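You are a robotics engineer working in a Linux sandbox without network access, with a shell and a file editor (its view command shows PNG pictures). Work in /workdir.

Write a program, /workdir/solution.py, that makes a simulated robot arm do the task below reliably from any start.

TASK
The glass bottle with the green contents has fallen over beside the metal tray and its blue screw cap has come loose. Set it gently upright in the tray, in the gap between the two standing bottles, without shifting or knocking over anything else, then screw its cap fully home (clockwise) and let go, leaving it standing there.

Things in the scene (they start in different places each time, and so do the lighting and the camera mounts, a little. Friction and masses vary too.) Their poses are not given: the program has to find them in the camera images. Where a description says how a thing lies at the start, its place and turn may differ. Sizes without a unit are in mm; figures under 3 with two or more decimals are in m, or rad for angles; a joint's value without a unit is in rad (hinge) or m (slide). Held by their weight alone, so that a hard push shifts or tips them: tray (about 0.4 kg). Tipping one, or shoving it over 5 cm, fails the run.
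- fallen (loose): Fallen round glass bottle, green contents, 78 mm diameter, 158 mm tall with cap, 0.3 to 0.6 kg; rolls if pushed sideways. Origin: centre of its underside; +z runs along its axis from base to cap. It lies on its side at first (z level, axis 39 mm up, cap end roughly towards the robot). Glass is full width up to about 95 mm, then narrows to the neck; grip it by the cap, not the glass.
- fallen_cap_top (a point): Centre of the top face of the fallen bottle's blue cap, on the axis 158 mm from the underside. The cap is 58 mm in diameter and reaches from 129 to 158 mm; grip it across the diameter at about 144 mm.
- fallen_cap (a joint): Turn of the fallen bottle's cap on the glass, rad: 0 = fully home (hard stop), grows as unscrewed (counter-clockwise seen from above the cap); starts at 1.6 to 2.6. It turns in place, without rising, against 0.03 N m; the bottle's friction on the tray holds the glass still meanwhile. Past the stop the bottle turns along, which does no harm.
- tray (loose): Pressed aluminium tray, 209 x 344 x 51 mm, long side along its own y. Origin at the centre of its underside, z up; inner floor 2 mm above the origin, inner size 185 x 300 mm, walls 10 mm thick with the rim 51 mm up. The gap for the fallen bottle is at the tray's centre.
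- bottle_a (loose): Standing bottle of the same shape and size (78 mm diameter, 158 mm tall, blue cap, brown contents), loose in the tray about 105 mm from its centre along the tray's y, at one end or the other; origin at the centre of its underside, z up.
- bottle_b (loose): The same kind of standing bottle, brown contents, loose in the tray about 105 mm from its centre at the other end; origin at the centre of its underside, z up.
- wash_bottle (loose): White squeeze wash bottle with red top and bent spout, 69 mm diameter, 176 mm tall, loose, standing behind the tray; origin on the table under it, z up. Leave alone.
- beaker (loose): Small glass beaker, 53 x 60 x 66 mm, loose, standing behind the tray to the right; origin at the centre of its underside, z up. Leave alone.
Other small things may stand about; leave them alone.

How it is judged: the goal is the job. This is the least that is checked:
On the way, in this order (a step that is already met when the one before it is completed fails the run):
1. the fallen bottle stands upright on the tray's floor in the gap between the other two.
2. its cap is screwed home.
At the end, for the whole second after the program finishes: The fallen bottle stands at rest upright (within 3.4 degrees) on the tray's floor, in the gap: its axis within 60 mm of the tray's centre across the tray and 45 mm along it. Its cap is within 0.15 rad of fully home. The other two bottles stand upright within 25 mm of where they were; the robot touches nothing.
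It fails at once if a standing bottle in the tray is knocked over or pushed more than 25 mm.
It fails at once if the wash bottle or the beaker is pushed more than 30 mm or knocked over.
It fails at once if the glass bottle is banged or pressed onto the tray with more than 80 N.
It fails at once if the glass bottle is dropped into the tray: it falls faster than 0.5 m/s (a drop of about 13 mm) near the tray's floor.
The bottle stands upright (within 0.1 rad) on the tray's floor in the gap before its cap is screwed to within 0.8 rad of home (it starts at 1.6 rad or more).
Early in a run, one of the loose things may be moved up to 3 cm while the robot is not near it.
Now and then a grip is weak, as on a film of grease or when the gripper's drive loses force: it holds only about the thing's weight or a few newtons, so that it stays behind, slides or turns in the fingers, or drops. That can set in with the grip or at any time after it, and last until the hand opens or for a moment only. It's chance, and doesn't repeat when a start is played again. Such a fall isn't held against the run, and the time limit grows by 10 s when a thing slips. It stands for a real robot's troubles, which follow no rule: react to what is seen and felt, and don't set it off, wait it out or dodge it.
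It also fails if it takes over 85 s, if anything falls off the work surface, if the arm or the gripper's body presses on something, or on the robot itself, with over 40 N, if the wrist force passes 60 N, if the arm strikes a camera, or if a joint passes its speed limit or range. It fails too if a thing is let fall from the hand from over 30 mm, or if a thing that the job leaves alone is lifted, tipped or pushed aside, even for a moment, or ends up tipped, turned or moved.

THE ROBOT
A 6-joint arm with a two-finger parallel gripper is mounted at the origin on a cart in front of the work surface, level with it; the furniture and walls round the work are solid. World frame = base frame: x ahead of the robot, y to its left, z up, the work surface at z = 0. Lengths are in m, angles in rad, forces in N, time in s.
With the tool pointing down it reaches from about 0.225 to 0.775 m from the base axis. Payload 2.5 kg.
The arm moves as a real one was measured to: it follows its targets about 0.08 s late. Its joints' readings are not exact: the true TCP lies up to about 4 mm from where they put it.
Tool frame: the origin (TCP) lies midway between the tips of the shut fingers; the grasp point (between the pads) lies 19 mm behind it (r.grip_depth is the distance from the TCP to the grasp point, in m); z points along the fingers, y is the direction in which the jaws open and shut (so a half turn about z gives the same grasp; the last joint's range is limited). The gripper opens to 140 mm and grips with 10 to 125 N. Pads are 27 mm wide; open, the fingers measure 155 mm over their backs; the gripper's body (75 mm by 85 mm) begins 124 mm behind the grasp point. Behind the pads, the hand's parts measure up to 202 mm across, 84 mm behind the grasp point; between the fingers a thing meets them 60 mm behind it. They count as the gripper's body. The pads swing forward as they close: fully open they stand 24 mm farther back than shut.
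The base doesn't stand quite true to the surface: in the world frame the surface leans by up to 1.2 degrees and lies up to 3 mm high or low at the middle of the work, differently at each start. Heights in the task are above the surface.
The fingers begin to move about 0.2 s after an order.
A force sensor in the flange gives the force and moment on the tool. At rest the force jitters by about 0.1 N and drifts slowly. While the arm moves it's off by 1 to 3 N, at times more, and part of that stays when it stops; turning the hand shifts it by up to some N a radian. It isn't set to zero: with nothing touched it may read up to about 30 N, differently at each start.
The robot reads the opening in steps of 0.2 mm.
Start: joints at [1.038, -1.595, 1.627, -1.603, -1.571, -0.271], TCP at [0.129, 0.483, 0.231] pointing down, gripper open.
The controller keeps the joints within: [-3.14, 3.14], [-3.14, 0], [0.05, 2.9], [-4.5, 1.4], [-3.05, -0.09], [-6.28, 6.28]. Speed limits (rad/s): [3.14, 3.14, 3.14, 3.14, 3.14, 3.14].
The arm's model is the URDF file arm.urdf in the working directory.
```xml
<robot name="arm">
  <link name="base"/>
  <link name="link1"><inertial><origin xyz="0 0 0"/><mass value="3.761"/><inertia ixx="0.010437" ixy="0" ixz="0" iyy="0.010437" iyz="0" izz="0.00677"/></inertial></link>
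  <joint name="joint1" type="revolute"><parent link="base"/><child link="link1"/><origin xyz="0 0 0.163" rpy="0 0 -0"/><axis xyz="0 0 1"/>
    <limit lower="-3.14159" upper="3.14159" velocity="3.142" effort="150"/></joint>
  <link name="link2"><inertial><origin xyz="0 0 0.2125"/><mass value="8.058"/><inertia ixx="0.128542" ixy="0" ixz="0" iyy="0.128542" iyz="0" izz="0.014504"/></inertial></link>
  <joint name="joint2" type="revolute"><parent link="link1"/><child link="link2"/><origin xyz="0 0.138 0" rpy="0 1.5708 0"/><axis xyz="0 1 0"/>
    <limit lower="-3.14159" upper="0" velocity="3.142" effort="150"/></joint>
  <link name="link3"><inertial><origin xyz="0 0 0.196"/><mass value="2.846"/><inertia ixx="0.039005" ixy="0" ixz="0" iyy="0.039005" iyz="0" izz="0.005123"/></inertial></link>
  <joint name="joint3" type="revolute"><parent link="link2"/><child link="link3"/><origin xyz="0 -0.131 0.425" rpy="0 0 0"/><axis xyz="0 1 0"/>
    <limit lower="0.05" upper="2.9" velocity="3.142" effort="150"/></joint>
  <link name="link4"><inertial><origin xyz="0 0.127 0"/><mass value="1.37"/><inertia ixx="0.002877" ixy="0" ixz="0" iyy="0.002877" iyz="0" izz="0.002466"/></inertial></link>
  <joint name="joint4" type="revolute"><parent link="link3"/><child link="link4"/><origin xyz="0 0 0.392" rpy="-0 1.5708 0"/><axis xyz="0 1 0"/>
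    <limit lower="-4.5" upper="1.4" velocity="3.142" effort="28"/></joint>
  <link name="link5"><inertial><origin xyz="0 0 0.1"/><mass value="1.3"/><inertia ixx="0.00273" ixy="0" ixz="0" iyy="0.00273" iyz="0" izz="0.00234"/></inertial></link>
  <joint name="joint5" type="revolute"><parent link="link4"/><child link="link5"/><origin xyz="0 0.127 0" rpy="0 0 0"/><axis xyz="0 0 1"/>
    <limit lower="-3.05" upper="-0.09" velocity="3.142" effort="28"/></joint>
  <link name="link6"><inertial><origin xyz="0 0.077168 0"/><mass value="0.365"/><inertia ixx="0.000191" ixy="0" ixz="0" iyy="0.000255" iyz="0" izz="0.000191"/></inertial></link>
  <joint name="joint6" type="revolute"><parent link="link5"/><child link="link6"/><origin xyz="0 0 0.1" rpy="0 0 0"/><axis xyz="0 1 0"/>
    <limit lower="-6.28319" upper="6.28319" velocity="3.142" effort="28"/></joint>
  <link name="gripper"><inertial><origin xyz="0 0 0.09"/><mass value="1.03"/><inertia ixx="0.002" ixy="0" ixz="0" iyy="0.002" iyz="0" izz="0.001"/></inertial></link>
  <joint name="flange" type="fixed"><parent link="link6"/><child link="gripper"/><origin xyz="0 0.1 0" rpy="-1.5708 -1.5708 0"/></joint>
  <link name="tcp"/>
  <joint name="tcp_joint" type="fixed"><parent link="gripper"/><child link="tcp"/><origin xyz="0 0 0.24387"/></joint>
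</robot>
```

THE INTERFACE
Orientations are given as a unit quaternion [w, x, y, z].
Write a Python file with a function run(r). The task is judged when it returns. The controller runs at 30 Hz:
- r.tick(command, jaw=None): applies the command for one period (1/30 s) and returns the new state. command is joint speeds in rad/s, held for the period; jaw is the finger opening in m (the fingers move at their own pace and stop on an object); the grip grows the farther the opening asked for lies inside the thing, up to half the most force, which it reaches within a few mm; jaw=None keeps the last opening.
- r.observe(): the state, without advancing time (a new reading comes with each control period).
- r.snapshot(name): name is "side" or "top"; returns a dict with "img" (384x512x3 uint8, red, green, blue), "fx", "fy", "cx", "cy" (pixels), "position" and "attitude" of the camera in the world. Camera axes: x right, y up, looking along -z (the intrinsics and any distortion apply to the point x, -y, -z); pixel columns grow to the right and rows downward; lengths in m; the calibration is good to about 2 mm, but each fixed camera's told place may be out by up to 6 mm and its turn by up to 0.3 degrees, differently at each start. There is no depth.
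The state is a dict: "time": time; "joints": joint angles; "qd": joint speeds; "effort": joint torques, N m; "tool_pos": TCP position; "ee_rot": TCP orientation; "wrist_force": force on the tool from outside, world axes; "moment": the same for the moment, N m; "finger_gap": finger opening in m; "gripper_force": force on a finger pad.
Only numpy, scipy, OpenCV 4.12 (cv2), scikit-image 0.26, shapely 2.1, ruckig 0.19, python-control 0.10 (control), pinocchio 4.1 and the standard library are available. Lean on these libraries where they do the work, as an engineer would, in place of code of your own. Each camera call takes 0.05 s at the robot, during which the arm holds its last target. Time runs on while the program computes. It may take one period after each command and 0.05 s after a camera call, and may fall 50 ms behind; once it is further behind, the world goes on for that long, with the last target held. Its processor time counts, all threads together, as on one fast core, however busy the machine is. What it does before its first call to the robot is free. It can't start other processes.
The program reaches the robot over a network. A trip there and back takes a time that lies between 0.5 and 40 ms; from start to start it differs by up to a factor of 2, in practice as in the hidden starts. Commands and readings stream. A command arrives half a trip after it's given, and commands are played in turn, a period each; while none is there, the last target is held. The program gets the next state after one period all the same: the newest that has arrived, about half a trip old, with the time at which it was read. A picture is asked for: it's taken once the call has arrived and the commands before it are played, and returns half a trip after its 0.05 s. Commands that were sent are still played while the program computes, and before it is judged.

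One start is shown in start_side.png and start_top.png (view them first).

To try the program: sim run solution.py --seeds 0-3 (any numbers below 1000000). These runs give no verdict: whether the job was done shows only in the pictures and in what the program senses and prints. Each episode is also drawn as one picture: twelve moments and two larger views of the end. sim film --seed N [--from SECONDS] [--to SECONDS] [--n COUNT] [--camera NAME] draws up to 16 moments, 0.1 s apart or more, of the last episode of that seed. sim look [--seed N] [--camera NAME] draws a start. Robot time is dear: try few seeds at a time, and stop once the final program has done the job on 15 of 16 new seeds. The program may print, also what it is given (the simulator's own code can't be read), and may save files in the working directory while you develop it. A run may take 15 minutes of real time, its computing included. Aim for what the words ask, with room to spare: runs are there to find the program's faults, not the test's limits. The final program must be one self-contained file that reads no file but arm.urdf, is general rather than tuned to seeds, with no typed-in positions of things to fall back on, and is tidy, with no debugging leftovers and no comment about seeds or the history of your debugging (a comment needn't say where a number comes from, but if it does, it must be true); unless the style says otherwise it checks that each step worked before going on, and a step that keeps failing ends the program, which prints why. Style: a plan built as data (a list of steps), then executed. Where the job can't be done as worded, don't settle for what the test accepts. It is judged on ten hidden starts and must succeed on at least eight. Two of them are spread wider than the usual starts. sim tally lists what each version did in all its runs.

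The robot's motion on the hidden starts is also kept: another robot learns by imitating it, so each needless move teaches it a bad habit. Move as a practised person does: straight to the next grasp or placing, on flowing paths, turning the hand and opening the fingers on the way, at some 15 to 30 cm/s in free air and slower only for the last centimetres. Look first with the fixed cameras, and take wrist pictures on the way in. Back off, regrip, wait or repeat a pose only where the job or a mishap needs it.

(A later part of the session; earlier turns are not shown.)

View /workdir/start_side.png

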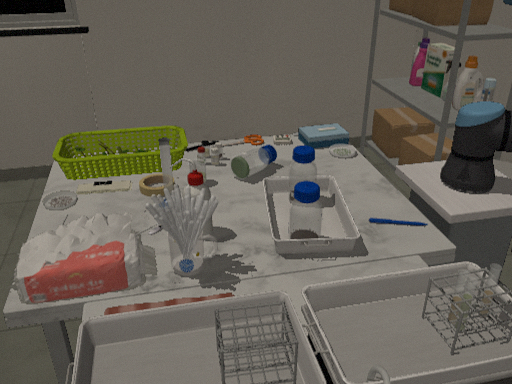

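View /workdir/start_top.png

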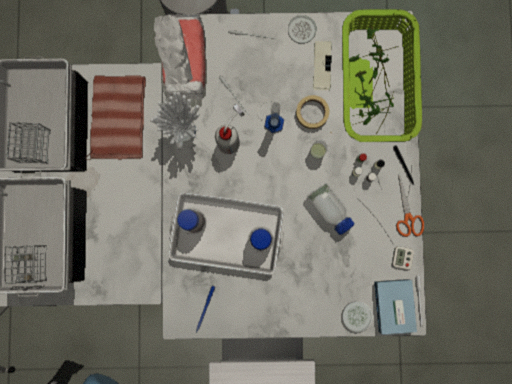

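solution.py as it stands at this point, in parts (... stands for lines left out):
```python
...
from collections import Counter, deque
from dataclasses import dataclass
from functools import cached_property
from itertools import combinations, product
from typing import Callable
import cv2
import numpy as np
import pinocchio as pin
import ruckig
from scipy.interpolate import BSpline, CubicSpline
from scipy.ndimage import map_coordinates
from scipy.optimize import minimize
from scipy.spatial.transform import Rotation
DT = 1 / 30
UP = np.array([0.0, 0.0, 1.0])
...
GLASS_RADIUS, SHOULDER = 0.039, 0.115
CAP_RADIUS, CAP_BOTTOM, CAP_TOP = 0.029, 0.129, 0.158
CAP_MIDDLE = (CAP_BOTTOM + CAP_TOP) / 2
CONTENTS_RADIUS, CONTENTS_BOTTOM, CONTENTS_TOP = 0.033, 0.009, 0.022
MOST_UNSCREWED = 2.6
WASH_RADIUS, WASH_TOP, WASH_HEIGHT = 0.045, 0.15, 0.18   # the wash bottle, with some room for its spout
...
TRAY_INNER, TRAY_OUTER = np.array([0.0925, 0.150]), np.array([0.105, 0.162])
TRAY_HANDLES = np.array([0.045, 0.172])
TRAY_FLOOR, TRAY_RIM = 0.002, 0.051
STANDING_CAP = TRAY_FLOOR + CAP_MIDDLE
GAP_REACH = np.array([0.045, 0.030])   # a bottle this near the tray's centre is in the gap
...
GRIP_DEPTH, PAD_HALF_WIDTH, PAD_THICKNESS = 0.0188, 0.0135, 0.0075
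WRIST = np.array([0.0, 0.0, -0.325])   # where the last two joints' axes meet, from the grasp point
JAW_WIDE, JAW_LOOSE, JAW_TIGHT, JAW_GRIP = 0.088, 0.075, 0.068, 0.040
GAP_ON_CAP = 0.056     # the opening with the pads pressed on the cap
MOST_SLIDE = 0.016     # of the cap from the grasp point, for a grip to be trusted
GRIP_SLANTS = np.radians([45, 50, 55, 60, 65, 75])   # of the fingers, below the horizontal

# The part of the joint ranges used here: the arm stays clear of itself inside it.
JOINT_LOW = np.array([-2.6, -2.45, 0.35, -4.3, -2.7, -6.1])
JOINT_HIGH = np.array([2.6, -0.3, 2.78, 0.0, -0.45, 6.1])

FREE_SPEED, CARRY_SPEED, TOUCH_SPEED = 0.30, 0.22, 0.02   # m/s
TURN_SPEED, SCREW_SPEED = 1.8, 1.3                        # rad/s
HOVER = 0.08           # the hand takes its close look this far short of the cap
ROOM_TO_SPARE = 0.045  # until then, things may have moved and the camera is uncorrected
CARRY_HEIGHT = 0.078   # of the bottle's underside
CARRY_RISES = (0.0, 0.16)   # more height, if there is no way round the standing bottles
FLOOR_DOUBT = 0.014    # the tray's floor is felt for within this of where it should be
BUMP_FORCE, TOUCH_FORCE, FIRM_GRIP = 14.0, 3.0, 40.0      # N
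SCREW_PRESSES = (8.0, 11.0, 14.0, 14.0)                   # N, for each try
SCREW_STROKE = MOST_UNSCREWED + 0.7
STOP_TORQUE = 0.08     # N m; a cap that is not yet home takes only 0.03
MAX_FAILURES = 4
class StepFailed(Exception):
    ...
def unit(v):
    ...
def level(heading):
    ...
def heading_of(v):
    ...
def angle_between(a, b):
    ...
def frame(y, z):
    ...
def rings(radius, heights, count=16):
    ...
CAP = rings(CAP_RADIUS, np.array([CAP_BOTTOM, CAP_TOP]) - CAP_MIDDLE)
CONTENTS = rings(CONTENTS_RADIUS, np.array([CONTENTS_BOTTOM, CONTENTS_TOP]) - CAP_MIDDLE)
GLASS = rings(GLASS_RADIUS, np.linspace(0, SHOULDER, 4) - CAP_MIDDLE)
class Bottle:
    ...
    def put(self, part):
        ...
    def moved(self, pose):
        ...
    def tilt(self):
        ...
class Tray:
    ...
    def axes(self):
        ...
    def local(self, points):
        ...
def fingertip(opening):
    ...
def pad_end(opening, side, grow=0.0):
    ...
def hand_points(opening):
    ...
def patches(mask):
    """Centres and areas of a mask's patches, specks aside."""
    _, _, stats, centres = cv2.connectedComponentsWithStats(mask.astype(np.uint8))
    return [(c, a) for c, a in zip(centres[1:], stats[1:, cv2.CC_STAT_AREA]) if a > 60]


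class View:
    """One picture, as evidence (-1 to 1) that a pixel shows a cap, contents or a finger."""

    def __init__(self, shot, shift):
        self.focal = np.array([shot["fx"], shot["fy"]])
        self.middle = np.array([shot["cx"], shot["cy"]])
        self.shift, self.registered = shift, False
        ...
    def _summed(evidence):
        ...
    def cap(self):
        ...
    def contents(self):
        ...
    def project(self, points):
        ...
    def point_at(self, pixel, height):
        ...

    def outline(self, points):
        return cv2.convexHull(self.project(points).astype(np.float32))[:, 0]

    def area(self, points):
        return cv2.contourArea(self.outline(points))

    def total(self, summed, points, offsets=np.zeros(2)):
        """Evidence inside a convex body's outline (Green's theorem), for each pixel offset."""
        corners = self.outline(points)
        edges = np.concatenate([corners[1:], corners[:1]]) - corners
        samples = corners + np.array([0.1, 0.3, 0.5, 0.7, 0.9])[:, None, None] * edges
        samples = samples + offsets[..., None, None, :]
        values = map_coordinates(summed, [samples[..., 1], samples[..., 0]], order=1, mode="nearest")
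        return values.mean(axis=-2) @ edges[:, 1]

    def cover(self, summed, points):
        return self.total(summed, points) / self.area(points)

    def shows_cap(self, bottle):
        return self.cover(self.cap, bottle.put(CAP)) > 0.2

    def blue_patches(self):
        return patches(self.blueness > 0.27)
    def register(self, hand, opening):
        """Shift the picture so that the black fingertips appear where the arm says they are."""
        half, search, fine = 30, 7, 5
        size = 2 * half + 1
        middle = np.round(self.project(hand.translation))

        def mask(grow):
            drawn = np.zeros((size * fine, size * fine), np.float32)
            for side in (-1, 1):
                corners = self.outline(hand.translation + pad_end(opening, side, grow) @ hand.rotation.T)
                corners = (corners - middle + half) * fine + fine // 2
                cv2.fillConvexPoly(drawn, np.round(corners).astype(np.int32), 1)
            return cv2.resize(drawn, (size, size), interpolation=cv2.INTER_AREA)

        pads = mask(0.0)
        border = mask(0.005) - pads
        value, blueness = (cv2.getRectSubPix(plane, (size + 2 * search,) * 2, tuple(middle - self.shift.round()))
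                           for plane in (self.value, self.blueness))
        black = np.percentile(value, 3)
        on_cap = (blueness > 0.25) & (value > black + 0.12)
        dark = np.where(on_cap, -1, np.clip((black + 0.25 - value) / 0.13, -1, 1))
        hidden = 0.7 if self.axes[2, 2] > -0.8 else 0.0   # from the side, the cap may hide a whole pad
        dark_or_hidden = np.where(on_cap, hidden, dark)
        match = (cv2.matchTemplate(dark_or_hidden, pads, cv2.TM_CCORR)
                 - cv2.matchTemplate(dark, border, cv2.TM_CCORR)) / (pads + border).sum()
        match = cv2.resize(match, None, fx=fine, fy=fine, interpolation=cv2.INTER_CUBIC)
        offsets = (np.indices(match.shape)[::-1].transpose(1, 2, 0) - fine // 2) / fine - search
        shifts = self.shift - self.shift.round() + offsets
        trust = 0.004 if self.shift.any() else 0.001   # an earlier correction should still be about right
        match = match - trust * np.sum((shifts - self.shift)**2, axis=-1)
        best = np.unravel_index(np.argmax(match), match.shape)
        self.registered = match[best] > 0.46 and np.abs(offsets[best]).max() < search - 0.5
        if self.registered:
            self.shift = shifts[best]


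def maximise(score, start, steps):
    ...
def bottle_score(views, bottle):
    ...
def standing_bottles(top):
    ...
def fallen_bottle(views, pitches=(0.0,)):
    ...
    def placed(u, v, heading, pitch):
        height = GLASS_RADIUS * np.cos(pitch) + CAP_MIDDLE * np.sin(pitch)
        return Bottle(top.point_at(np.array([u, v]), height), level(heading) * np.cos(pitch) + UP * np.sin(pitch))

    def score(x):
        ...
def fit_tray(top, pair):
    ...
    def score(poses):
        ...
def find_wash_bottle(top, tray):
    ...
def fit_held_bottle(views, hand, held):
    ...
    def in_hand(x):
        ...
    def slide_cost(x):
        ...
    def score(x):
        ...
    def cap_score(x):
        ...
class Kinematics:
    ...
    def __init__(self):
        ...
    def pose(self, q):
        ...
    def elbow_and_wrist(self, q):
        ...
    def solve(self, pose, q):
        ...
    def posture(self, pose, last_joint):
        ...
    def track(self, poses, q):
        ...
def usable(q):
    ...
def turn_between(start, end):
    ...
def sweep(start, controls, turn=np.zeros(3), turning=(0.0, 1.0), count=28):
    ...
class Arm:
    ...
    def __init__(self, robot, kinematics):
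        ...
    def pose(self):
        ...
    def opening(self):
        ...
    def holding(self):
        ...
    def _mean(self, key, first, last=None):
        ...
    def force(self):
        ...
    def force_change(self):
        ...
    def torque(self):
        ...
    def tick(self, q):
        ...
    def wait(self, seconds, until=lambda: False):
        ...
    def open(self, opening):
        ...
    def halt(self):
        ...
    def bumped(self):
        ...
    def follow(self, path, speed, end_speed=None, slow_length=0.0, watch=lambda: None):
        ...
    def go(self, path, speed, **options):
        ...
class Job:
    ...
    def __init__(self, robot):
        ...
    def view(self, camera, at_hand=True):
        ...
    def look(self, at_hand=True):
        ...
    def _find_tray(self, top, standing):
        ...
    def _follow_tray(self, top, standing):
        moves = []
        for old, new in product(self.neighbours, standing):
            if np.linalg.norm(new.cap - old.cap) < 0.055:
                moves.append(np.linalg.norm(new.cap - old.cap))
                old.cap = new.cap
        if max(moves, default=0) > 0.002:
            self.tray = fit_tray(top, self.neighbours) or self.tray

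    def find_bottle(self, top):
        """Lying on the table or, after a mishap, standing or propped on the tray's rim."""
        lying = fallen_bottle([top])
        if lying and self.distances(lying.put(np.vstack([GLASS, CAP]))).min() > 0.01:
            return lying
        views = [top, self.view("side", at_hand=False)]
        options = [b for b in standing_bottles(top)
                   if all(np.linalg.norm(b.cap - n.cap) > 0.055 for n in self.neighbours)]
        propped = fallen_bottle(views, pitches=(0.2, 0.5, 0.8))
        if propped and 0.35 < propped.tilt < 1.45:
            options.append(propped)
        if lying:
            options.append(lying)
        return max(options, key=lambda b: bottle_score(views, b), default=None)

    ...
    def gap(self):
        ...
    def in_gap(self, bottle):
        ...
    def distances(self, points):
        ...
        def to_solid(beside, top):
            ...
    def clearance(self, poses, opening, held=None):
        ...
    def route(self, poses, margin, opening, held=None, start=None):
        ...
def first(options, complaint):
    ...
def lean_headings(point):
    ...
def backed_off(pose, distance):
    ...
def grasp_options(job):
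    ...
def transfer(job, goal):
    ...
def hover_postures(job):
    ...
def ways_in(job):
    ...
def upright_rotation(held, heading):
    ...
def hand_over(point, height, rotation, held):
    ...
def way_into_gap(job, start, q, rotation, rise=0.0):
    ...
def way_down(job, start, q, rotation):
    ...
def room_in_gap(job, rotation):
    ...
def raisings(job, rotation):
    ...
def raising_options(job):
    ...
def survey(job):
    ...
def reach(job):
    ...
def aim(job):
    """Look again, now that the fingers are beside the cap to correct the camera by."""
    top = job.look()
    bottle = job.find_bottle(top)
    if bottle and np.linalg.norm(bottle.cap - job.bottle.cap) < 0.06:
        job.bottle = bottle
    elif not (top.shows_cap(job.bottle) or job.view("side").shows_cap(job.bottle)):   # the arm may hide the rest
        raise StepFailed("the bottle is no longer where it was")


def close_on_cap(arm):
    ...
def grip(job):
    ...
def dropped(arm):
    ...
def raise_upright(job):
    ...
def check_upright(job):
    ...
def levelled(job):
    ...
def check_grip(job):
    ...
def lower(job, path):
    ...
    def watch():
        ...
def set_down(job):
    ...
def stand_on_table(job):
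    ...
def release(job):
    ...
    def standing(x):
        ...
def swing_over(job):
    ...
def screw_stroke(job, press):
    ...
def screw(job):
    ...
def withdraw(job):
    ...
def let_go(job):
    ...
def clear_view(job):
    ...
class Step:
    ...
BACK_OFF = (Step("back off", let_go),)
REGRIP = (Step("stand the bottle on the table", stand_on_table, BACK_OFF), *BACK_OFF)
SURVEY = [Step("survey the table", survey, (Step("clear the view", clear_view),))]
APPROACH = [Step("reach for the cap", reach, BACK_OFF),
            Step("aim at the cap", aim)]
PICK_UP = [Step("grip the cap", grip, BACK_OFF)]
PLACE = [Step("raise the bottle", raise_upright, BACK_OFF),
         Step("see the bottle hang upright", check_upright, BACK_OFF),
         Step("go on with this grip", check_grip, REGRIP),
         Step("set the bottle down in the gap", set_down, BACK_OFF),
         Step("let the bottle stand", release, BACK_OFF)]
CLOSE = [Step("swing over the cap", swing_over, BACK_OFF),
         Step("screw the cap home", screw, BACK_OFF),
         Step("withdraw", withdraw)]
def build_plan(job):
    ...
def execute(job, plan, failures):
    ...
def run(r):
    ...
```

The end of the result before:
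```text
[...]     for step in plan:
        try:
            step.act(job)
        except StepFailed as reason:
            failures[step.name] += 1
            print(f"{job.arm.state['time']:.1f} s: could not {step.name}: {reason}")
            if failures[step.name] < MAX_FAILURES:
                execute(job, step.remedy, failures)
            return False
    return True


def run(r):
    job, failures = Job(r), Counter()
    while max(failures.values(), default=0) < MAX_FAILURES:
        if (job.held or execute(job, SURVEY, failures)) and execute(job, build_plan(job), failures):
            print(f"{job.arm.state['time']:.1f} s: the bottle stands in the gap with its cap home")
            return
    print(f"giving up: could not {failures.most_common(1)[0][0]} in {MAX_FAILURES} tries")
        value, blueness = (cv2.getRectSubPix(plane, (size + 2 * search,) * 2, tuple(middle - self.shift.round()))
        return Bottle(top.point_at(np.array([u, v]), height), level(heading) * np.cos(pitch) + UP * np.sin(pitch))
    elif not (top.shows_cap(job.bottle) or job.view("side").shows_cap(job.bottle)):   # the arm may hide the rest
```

```bash
cd /workdir; python - <<'E'
s=open('solution.py').read()
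def rep(a,b):
    global s
    assert a in s,a
    s=s.replace(a,b)
def between(a,b,new):
    global s
    i=s.index(a);j=s.index(b,i);s=s[:i]+new+s[j:]
rep('''points, offsets=np.zeros(2)):
        """Evidence inside a convex body's outline (Green's theorem), for each pixel offset."""''','''points):
        """The evidence inside a convex body's outline, from its row sums (Green's theorem)."""''')
rep("        samples = samples + offsets[..., None, None, :]\n","")
rep("values.mean(axis=-2) @ edges","values.mean(axis=0) @ edges")
rep("    def cover(self, summed, points):\n",'    def cover(self, summed, points):\n        """The mean evidence inside the outline."""\n')
rep('"""One picture, as evidence (-1 to 1) that a pixel shows a cap, contents or a finger."""','''"""One picture, as evidence (-1 to 1) that a pixel shows a cap or the green contents.

    shift, in pixels, is the correction to the camera's calibration.
    """''')
rep('''        value, blueness = (cv2.getRectSubPix(plane, (size + 2 * search,) * 2, tuple(middle - self.shift.round()))
                           for plane in (self.value, self.blueness))
''','''        window = (size + 2 * search,) * 2, tuple(middle - self.shift.round())
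        value, blueness = cv2.getRectSubPix(self.value, *window), cv2.getRectSubPix(self.blueness, *window)
''')
rep("        match = cv2.resize(match, None","\n        match = cv2.resize(match, None")
rep('''        return Bottle(top.point_at(np.array([u, v]), height), level(heading) * np.cos(pitch) + UP * np.sin(pitch))''','''        axis = level(heading) * np.cos(pitch) + UP * np.sin(pitch)
        return Bottle(top.point_at(np.array([u, v]), height), axis)''')
rep('''    """Look again, now that the fingers are beside the cap to correct the camera by."""''','''    """Look again, now that the fingers are beside the cap to correct the camera by.

    If the arm hides part of the bottle, it is enough that the cap is still in its place.
    """''')
rep("   # the arm may hide the rest","")
rep("# The part of the joint ranges used here: the arm stays clear of itself inside it.","# The part of the joint ranges that is used, to keep the arm from folding onto itself.")
between("        moves = []\n","    def find_bottle",'''        for old, new in product(self.neighbours, standing):
            if np.linalg.norm(new.cap - old.cap) < 0.055:
                old.cap = new.cap
        self.tray = fit_tray(top, self.neighbours) or self.tray

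''')
open('solution.py','w').write(s)
E
sed -n 345,640p solution.py
cat > dev/t10.py <<'E'
import sys;sys.path.insert(0,'.')
from solution import *
import pickle,glob
np.set_printoptions(precision=0,suppress=True,linewidth=220)
for f in sorted(glob.glob('data/r*'))[4:]:
    log,pics,notes=pickle.load(open(f,'rb'));v=View(pics[0],np.zeros(2));S=standing_bottles(v);T=fit_tray(v,S);o=[]
    for d in pics[1:]:
        if d['name']=='top':
            t=fit_tray(View(d,np.zeros(2)),S);o.append('-' if t is None else f"{np.linalg.norm(t.centre-T.centre)*1000:.0f}/{np.degrees(abs(t.heading-T.heading)):.0f}")
    print(*o)
E
python dev/t10.py
```

```text
        x, y, h = np.moveaxis(np.asarray(poses), -1, 0)[..., None, None]
        a, b, z = np.moveaxis(bands, -1, 0)
        points = np.stack(np.broadcast_arrays(x + a * np.cos(h) - b * np.sin(h),
                                              y + a * np.sin(h) + b * np.cos(h), z), axis=-1)
        pixels = top.project(points)
        values = map_coordinates(brightness, [pixels[..., 1], pixels[..., 0]], order=1)
        floor, wall, rim = np.moveaxis(values, -2, 0)
        return (np.minimum(floor, rim) - wall).mean(axis=-1)

    right, left = sorted((b.cap for b in pair), key=lambda cap: cap[1])
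    around = Tray((left + right) / 2, heading_of(left - right) - np.pi / 2)
    guesses = [(*(around.centre + around.axes @ (across, along, 0))[:2], around.heading + turn)
               for across, along, turn in product(np.linspace(-0.04, 0.04, 11),
                                                  np.linspace(-0.016, 0.016, 3),
                                                  np.linspace(-0.36, 0.36, 13))]
    fit = maximise(score, guesses[np.argmax(score(guesses))], (0.004, 0.006, 0.03))
    return Tray(np.array([fit[0], fit[1], 0.0]), fit[2]) if score(fit) > 0.12 else None


def find_wash_bottle(top, tray):
    """Where the red top behind the tray is, or None."""
    red, green, blue = top.rgb
    tops = [top.point_at(pixel, WASH_TOP) for pixel, area in
            patches((red > 2.1 * np.maximum(green, blue)) & (red > 0.35)) if area < 250]
    behind = [point for point in tops if tray.local(point)[0] > TRAY_OUTER[0]]
    return min(behind, key=lambda point: np.linalg.norm(tray.local(point)), default=None)


def fit_held_bottle(views, hand, held):
    """How the bottle sits between the pads, where it can only slide and pivot."""
    def in_hand(x):
        return Bottle(np.array([x[0], 0, x[1]]), np.array([np.sin(x[2]), 0, np.cos(x[2])]))

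    def slide_cost(x):
        return np.sum(((x[:2] - held.cap[[0, 2]]) / 0.005)**2)

    def score(x):
        return bottle_score(views, in_hand(x).moved(hand)) - slide_cost(x)

    def cap_score(x):
        cap = in_hand((*x, angle)).moved(hand).put(CAP)
        return sum(v.total(v.cap, cap) for v in views) - slide_cost(x)

    angle = np.arctan2(held.axis[0], held.axis[2])
    place = maximise(cap_score, held.cap[[0, 2]], (0.005, 0.005))
    guess = max(((*place, angle + turn) for turn in np.linspace(-2.0, 2.0, 33)), key=score)
    bottle = in_hand(maximise(score, guess, (0.002, 0.002, 0.05)))
    return bottle if any(v.shows_cap(bottle.moved(hand)) for v in views) else None


# ---------------------------------------------------------------- moving

class Kinematics:
    """Poses here are those of the hand's frame: the tool frame, moved to the grasp point."""

    def __init__(self):
        self.model = pin.buildModelFromUrdf("arm.urdf")
        tcp = self.model.frames[self.model.getFrameId("tcp")]
        placement = tcp.placement * pin.SE3(np.eye(3), -GRIP_DEPTH * UP)
        self.hand = self.model.addFrame(
            pin.Frame("hand", tcp.parentJoint, placement, pin.FrameType.OP_FRAME))
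        self.data = self.model.createData()

    def pose(self, q):
        pin.forwardKinematics(self.model, self.data, q)
        return pin.updateFramePlacement(self.model, self.data, self.hand).copy()

    def elbow_and_wrist(self, q):
        pin.forwardKinematics(self.model, self.data, q)
        return [self.data.oMi[joint].translation.copy() for joint in (3, 4, 5)]

    def solve(self, pose, q):
        """Joint angles for the pose, going on from q; None if there are none."""
        for _ in range(25):
            now = self.pose(q)
            error = np.concatenate([pose.translation - now.translation,
                                    pin.log3(pose.rotation @ now.rotation.T)])
            if error @ error < 1e-10:
                return q
            jacobian = pin.computeFrameJacobian(self.model, self.data, q, self.hand,
                                                pin.LOCAL_WORLD_ALIGNED)
            step = jacobian.T @ np.linalg.solve(jacobian @ jacobian.T + 1e-6 * np.eye(6), error)
            q = q + step * min(1.0, 0.5 / np.abs(step).max())
        return None

    def posture(self, pose, last_joint):
        """Elbow-up joint angles for the pose, with the last joint within a half turn of last_joint."""
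        swing = heading_of(pose.act(WRIST)) - 0.4
        q = np.array([swing, -1.5, 2.0, -2.1, -np.pi / 2, 0.0])
        twist = self.pose(q).rotation.T @ pose.rotation
        q[5] = np.arctan2(twist[1, 0] - twist[0, 1], twist[0, 0] + twist[1, 1])
        start = self.pose(q)
        for share in (0.35, 0.7, 1.0):
            q = self.solve(pin.SE3.Interpolate(start, pose, share), q)
            if q is None:
                return None
        q[5] = last_joint + (q[5] - last_joint + np.pi) % (2 * np.pi) - np.pi
        return q if usable(q) else None

    def track(self, poses, q):
        """A smooth joint path through the poses; None if the arm can't make one."""
        path = []
        for pose in poses:
            following = self.solve(pose, q)
            if following is None or not usable(following) or np.abs(following - q).max() > 0.6:
                return None
            q = following
            path.append(q)
        return np.array(path)


def usable(q):
    return bool(np.all(q > JOINT_LOW) and np.all(q < JOINT_HIGH))


def turn_between(start, end):
    return pin.log3(end @ start.T)


def sweep(start, controls, turn=np.zeros(3), turning=(0.0, 1.0), count=28):
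    """Poses along a B-spline from start; the hand makes its turn over the given stretch."""
    points = np.array([start.translation, *controls])
    degree = min(3, len(points) - 1)
    knots = np.r_[[0] * degree, np.linspace(0, 1, len(points) - degree + 1), [1] * degree]
    u = np.linspace(0, 1, count)
    share = np.clip((u - turning[0]) / (turning[1] - turning[0]), 0, 1)
    share = share**2 * (3 - 2 * share)
    return [pin.SE3(pin.exp3(s * turn) @ start.rotation, p)
            for s, p in zip(share, BSpline(knots, points, degree)(u))]


class Arm:
    """The robot: streams joint targets and keeps the latest readings."""

    def __init__(self, robot, kinematics):
        self.robot, self.kinematics = robot, kinematics
        self.state = robot.observe()
        self.target = np.array(self.state["joints"])
        self.jaw = self.state["finger_gap"]
        self.history = deque([self.state] * 16, maxlen=16)

    @property
    def pose(self):
        return self.kinematics.pose(self.target)

    @property
    def opening(self):
        return self.state["finger_gap"]

    @property
    def holding(self):
        return self.jaw == JAW_GRIP and self.opening > GAP_ON_CAP - 0.009

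    def _mean(self, key, first, last=None):
        return np.mean([state[key] for state in list(self.history)[first:last]], axis=0)

    @property
    def force(self):
        return self._mean("wrist_force", -2)

    @property
    def force_change(self):
        """The force now less that of a moment ago, which takes out the sensor's drift."""
        return self.force - self._mean("wrist_force", 0, 8)

    @property
    def torque(self):
        """About the vertical."""
        return self._mean("moment", -4)[2]

    def tick(self, q):
        speeds = np.clip((q - self.target) / DT, -2.6, 2.6)
        self.state = self.robot.tick(speeds, jaw=self.jaw)
        self.target = self.target + speeds * DT
        self.history.append(self.state)

    def wait(self, seconds, until=lambda: False):
        for _ in range(round(seconds / DT)):
            self.tick(self.target)
            if until():
                break

    def open(self, opening):
        self.jaw = opening
        self.wait(1.2, until=lambda: self.opening > opening - 0.004)

    def halt(self):
        """Take back the part of the motion that the arm has not made yet."""
        here = np.array(self.state["joints"])
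        for _ in range(2):
            self.tick(here)

    def bumped(self):
        return "the hand ran into something" if np.linalg.norm(self.force_change) > BUMP_FORCE else None

    def follow(self, path, speed, end_speed=None, slow_length=0.0, watch=lambda: None):
        """Run a joint path. Ends early and returns what watch() says, if it says anything."""
        points = np.array([self.kinematics.pose(q).translation for q in path])
        lengths = np.linalg.norm(np.diff(points, axis=0), axis=1)
        to_go = np.cumsum(lengths[::-1])[::-1] - lengths / 2
        slowing = (end_speed or speed)**2 + 0.8 * np.maximum(to_go - slow_length, 0)
        travel = lengths / np.minimum(speed, np.sqrt(slowing))
        turning = np.linalg.norm(np.diff(path, axis=0), ord=4, axis=1) / TURN_SPEED
        times = np.r_[0, np.cumsum((travel**4 + turning**4)**0.25 + 1e-4)]
        spline = CubicSpline(times, path)

        # The path's own clock is eased in and out.
        easing, clock, ticked = ruckig.Ruckig(1, DT), ruckig.InputParameter(1), ruckig.OutputParameter(1)
        clock.target_position = [times[-1]]
        clock.max_velocity, clock.max_acceleration, clock.max_jerk = [1.0], [3.5], [20.0]
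        while True:
            result = easing.update(clock, ticked)
            ticked.pass_to_input(clock)
            self.tick(spline(min(ticked.new_position[0], times[-1])))
            if ticked.time < 0.25:   # a load that lets off as the motion starts is no bump
                self.history.extend([self.state] * self.history.maxlen)
            alarm = self.bumped() or watch()
            if alarm:
                self.halt()
            if alarm or result != ruckig.Result.Working:
                return alarm

    def go(self, path, speed, **options):
        alarm = self.follow(path, speed, **options)
        if alarm:
            raise StepFailed(alarm)


# ---------------------------------------------------------------- what is known

class Job:
    """The robot and what it knows of the scene."""

    def __init__(self, robot):
        self.kinematics = Kinematics()
        self.arm = Arm(robot, self.kinematics)
        self.home = self.arm.target.copy()
        self.shifts = {"top": np.zeros(2), "side": np.zeros(2)}
        self.tray = None
        self.neighbours = []
        self.wash_bottle = None
        self.bottle = None   # in the world, while it is not held
        self.held = None     # in the hand's frame, while it is
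        self.way_in = None   # the joint path that takes it into the gap

    def view(self, camera, at_hand=True):
        view = View(self.arm.robot.snapshot(camera), self.shifts[camera])
        if at_hand:
            view.register(self.arm.pose, self.arm.opening)
            self.shifts[camera] = view.shift
        return view

    def look(self, at_hand=True):
        """The view from the top, in which the tray and the things standing about are kept track of."""
        top = self.view("top", at_hand)
        if self.tray is None:
            self._find_tray(top, standing_bottles(top))
        else:
            self._follow_tray(top, standing_bottles(top))
        wash_bottle = find_wash_bottle(top, self.tray)
        if wash_bottle is not None:
            self.wash_bottle = wash_bottle
        return top

    def _find_tray(self, top, standing):
        for pair in combinations(standing, 2):
            if 0.15 < np.linalg.norm(pair[0].cap - pair[1].cap) < 0.27:
                self.tray, self.neighbours = fit_tray(top, pair), list(pair)
                if self.tray:
                    return
        raise StepFailed("no tray with two standing bottles in sight")

    def _follow_tray(self, top, standing):
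        for old, new in product(self.neighbours, standing):
            if np.linalg.norm(new.cap - old.cap) < 0.055:
                old.cap = new.cap
        self.tray = fit_tray(top, self.neighbours) or self.tray

    def find_bottle(self, top):
        """Lying on the table or, after a mishap, standing or propped on the tray's rim."""
        lying = fallen_bottle([top])
        if lying and self.distances(lying.put(np.vstack([GLASS, CAP]))).min() > 0.01:
            return lying
        views = [top, self.view("side", at_hand=False)]
        options = [b for b in standing_bottles(top)
                   if all(np.linalg.norm(b.cap - n.cap) > 0.055 for n in self.neighbours)]
        propped = fallen_bottle(views, pitches=(0.2, 0.5, 0.8))
        if propped and 0.35 < propped.tilt < 1.45:
            options.append(propped)
        if lying:
            options.append(lying)
        return max(options, key=lambda b: bottle_score(views, b), default=None)

    @property
    def gap(self):
        """On the tray's centre line, halfway between the standing bottles."""
1/1 0/0 2/1 0/1
1/0 1/0 1/1 3/1
1/0 1/0 2/1 1/0
0/0 1/0 2/1 3/1
1/0 0/0 1/0 3/0
0/0 0/0 0/0 0/0
1/1 0/0 1/0 0/0
0/0 0/0 1/0 0/0
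1/0 0/0 1/1 0/0 1/0 1/0 0/0 1/0 2/0
0/0 0/0 1/0 2/1
1/1 1/1 1/1 1/0
1/1 1/1 1/1 1/1 1/1 0/0
0/0 0/0 0/0 1/0 2/0
1/1 1/1 1/1 1/1 1/1 1/1 1/1
0/1 0/0 2/1 2/1 1/0 1/0 2/1 2/1 2/1
1/0 0/0 0/0 1/0 1/1 0/0 1/0 1/1
0/0 0/0 0/0 0/0 0/0 0/0 1/0 1/0
0/1 0/0 1/0 1/0 0/0 0/0 1/0
0/0 1/0 2/1 2/1
1/1 1/1 0/0 1/1 0/0 2/0 1/0
1/0 2/1 2/1 2/1 2/1 2/1 2/1 2/1
1/0 0/0 0/0 1/0
1/0 2/0 1/1 1/0 - 1/0 1/1 1/0
0/0 1/0 1/0 3/1 0/1 0/1 1/1 1/2 1/2 1/1 1/2 0/2 0/1 1/1 0/1
1/0 0/0 2/0 3/0 0/0 2/0 0/1 0/0
0/0 1/0 1/0 0/0 1/0 1/1 1/0 1/0
1/0 0/0 2/0 2/0 6/0 2/0 1/0 2/0
```

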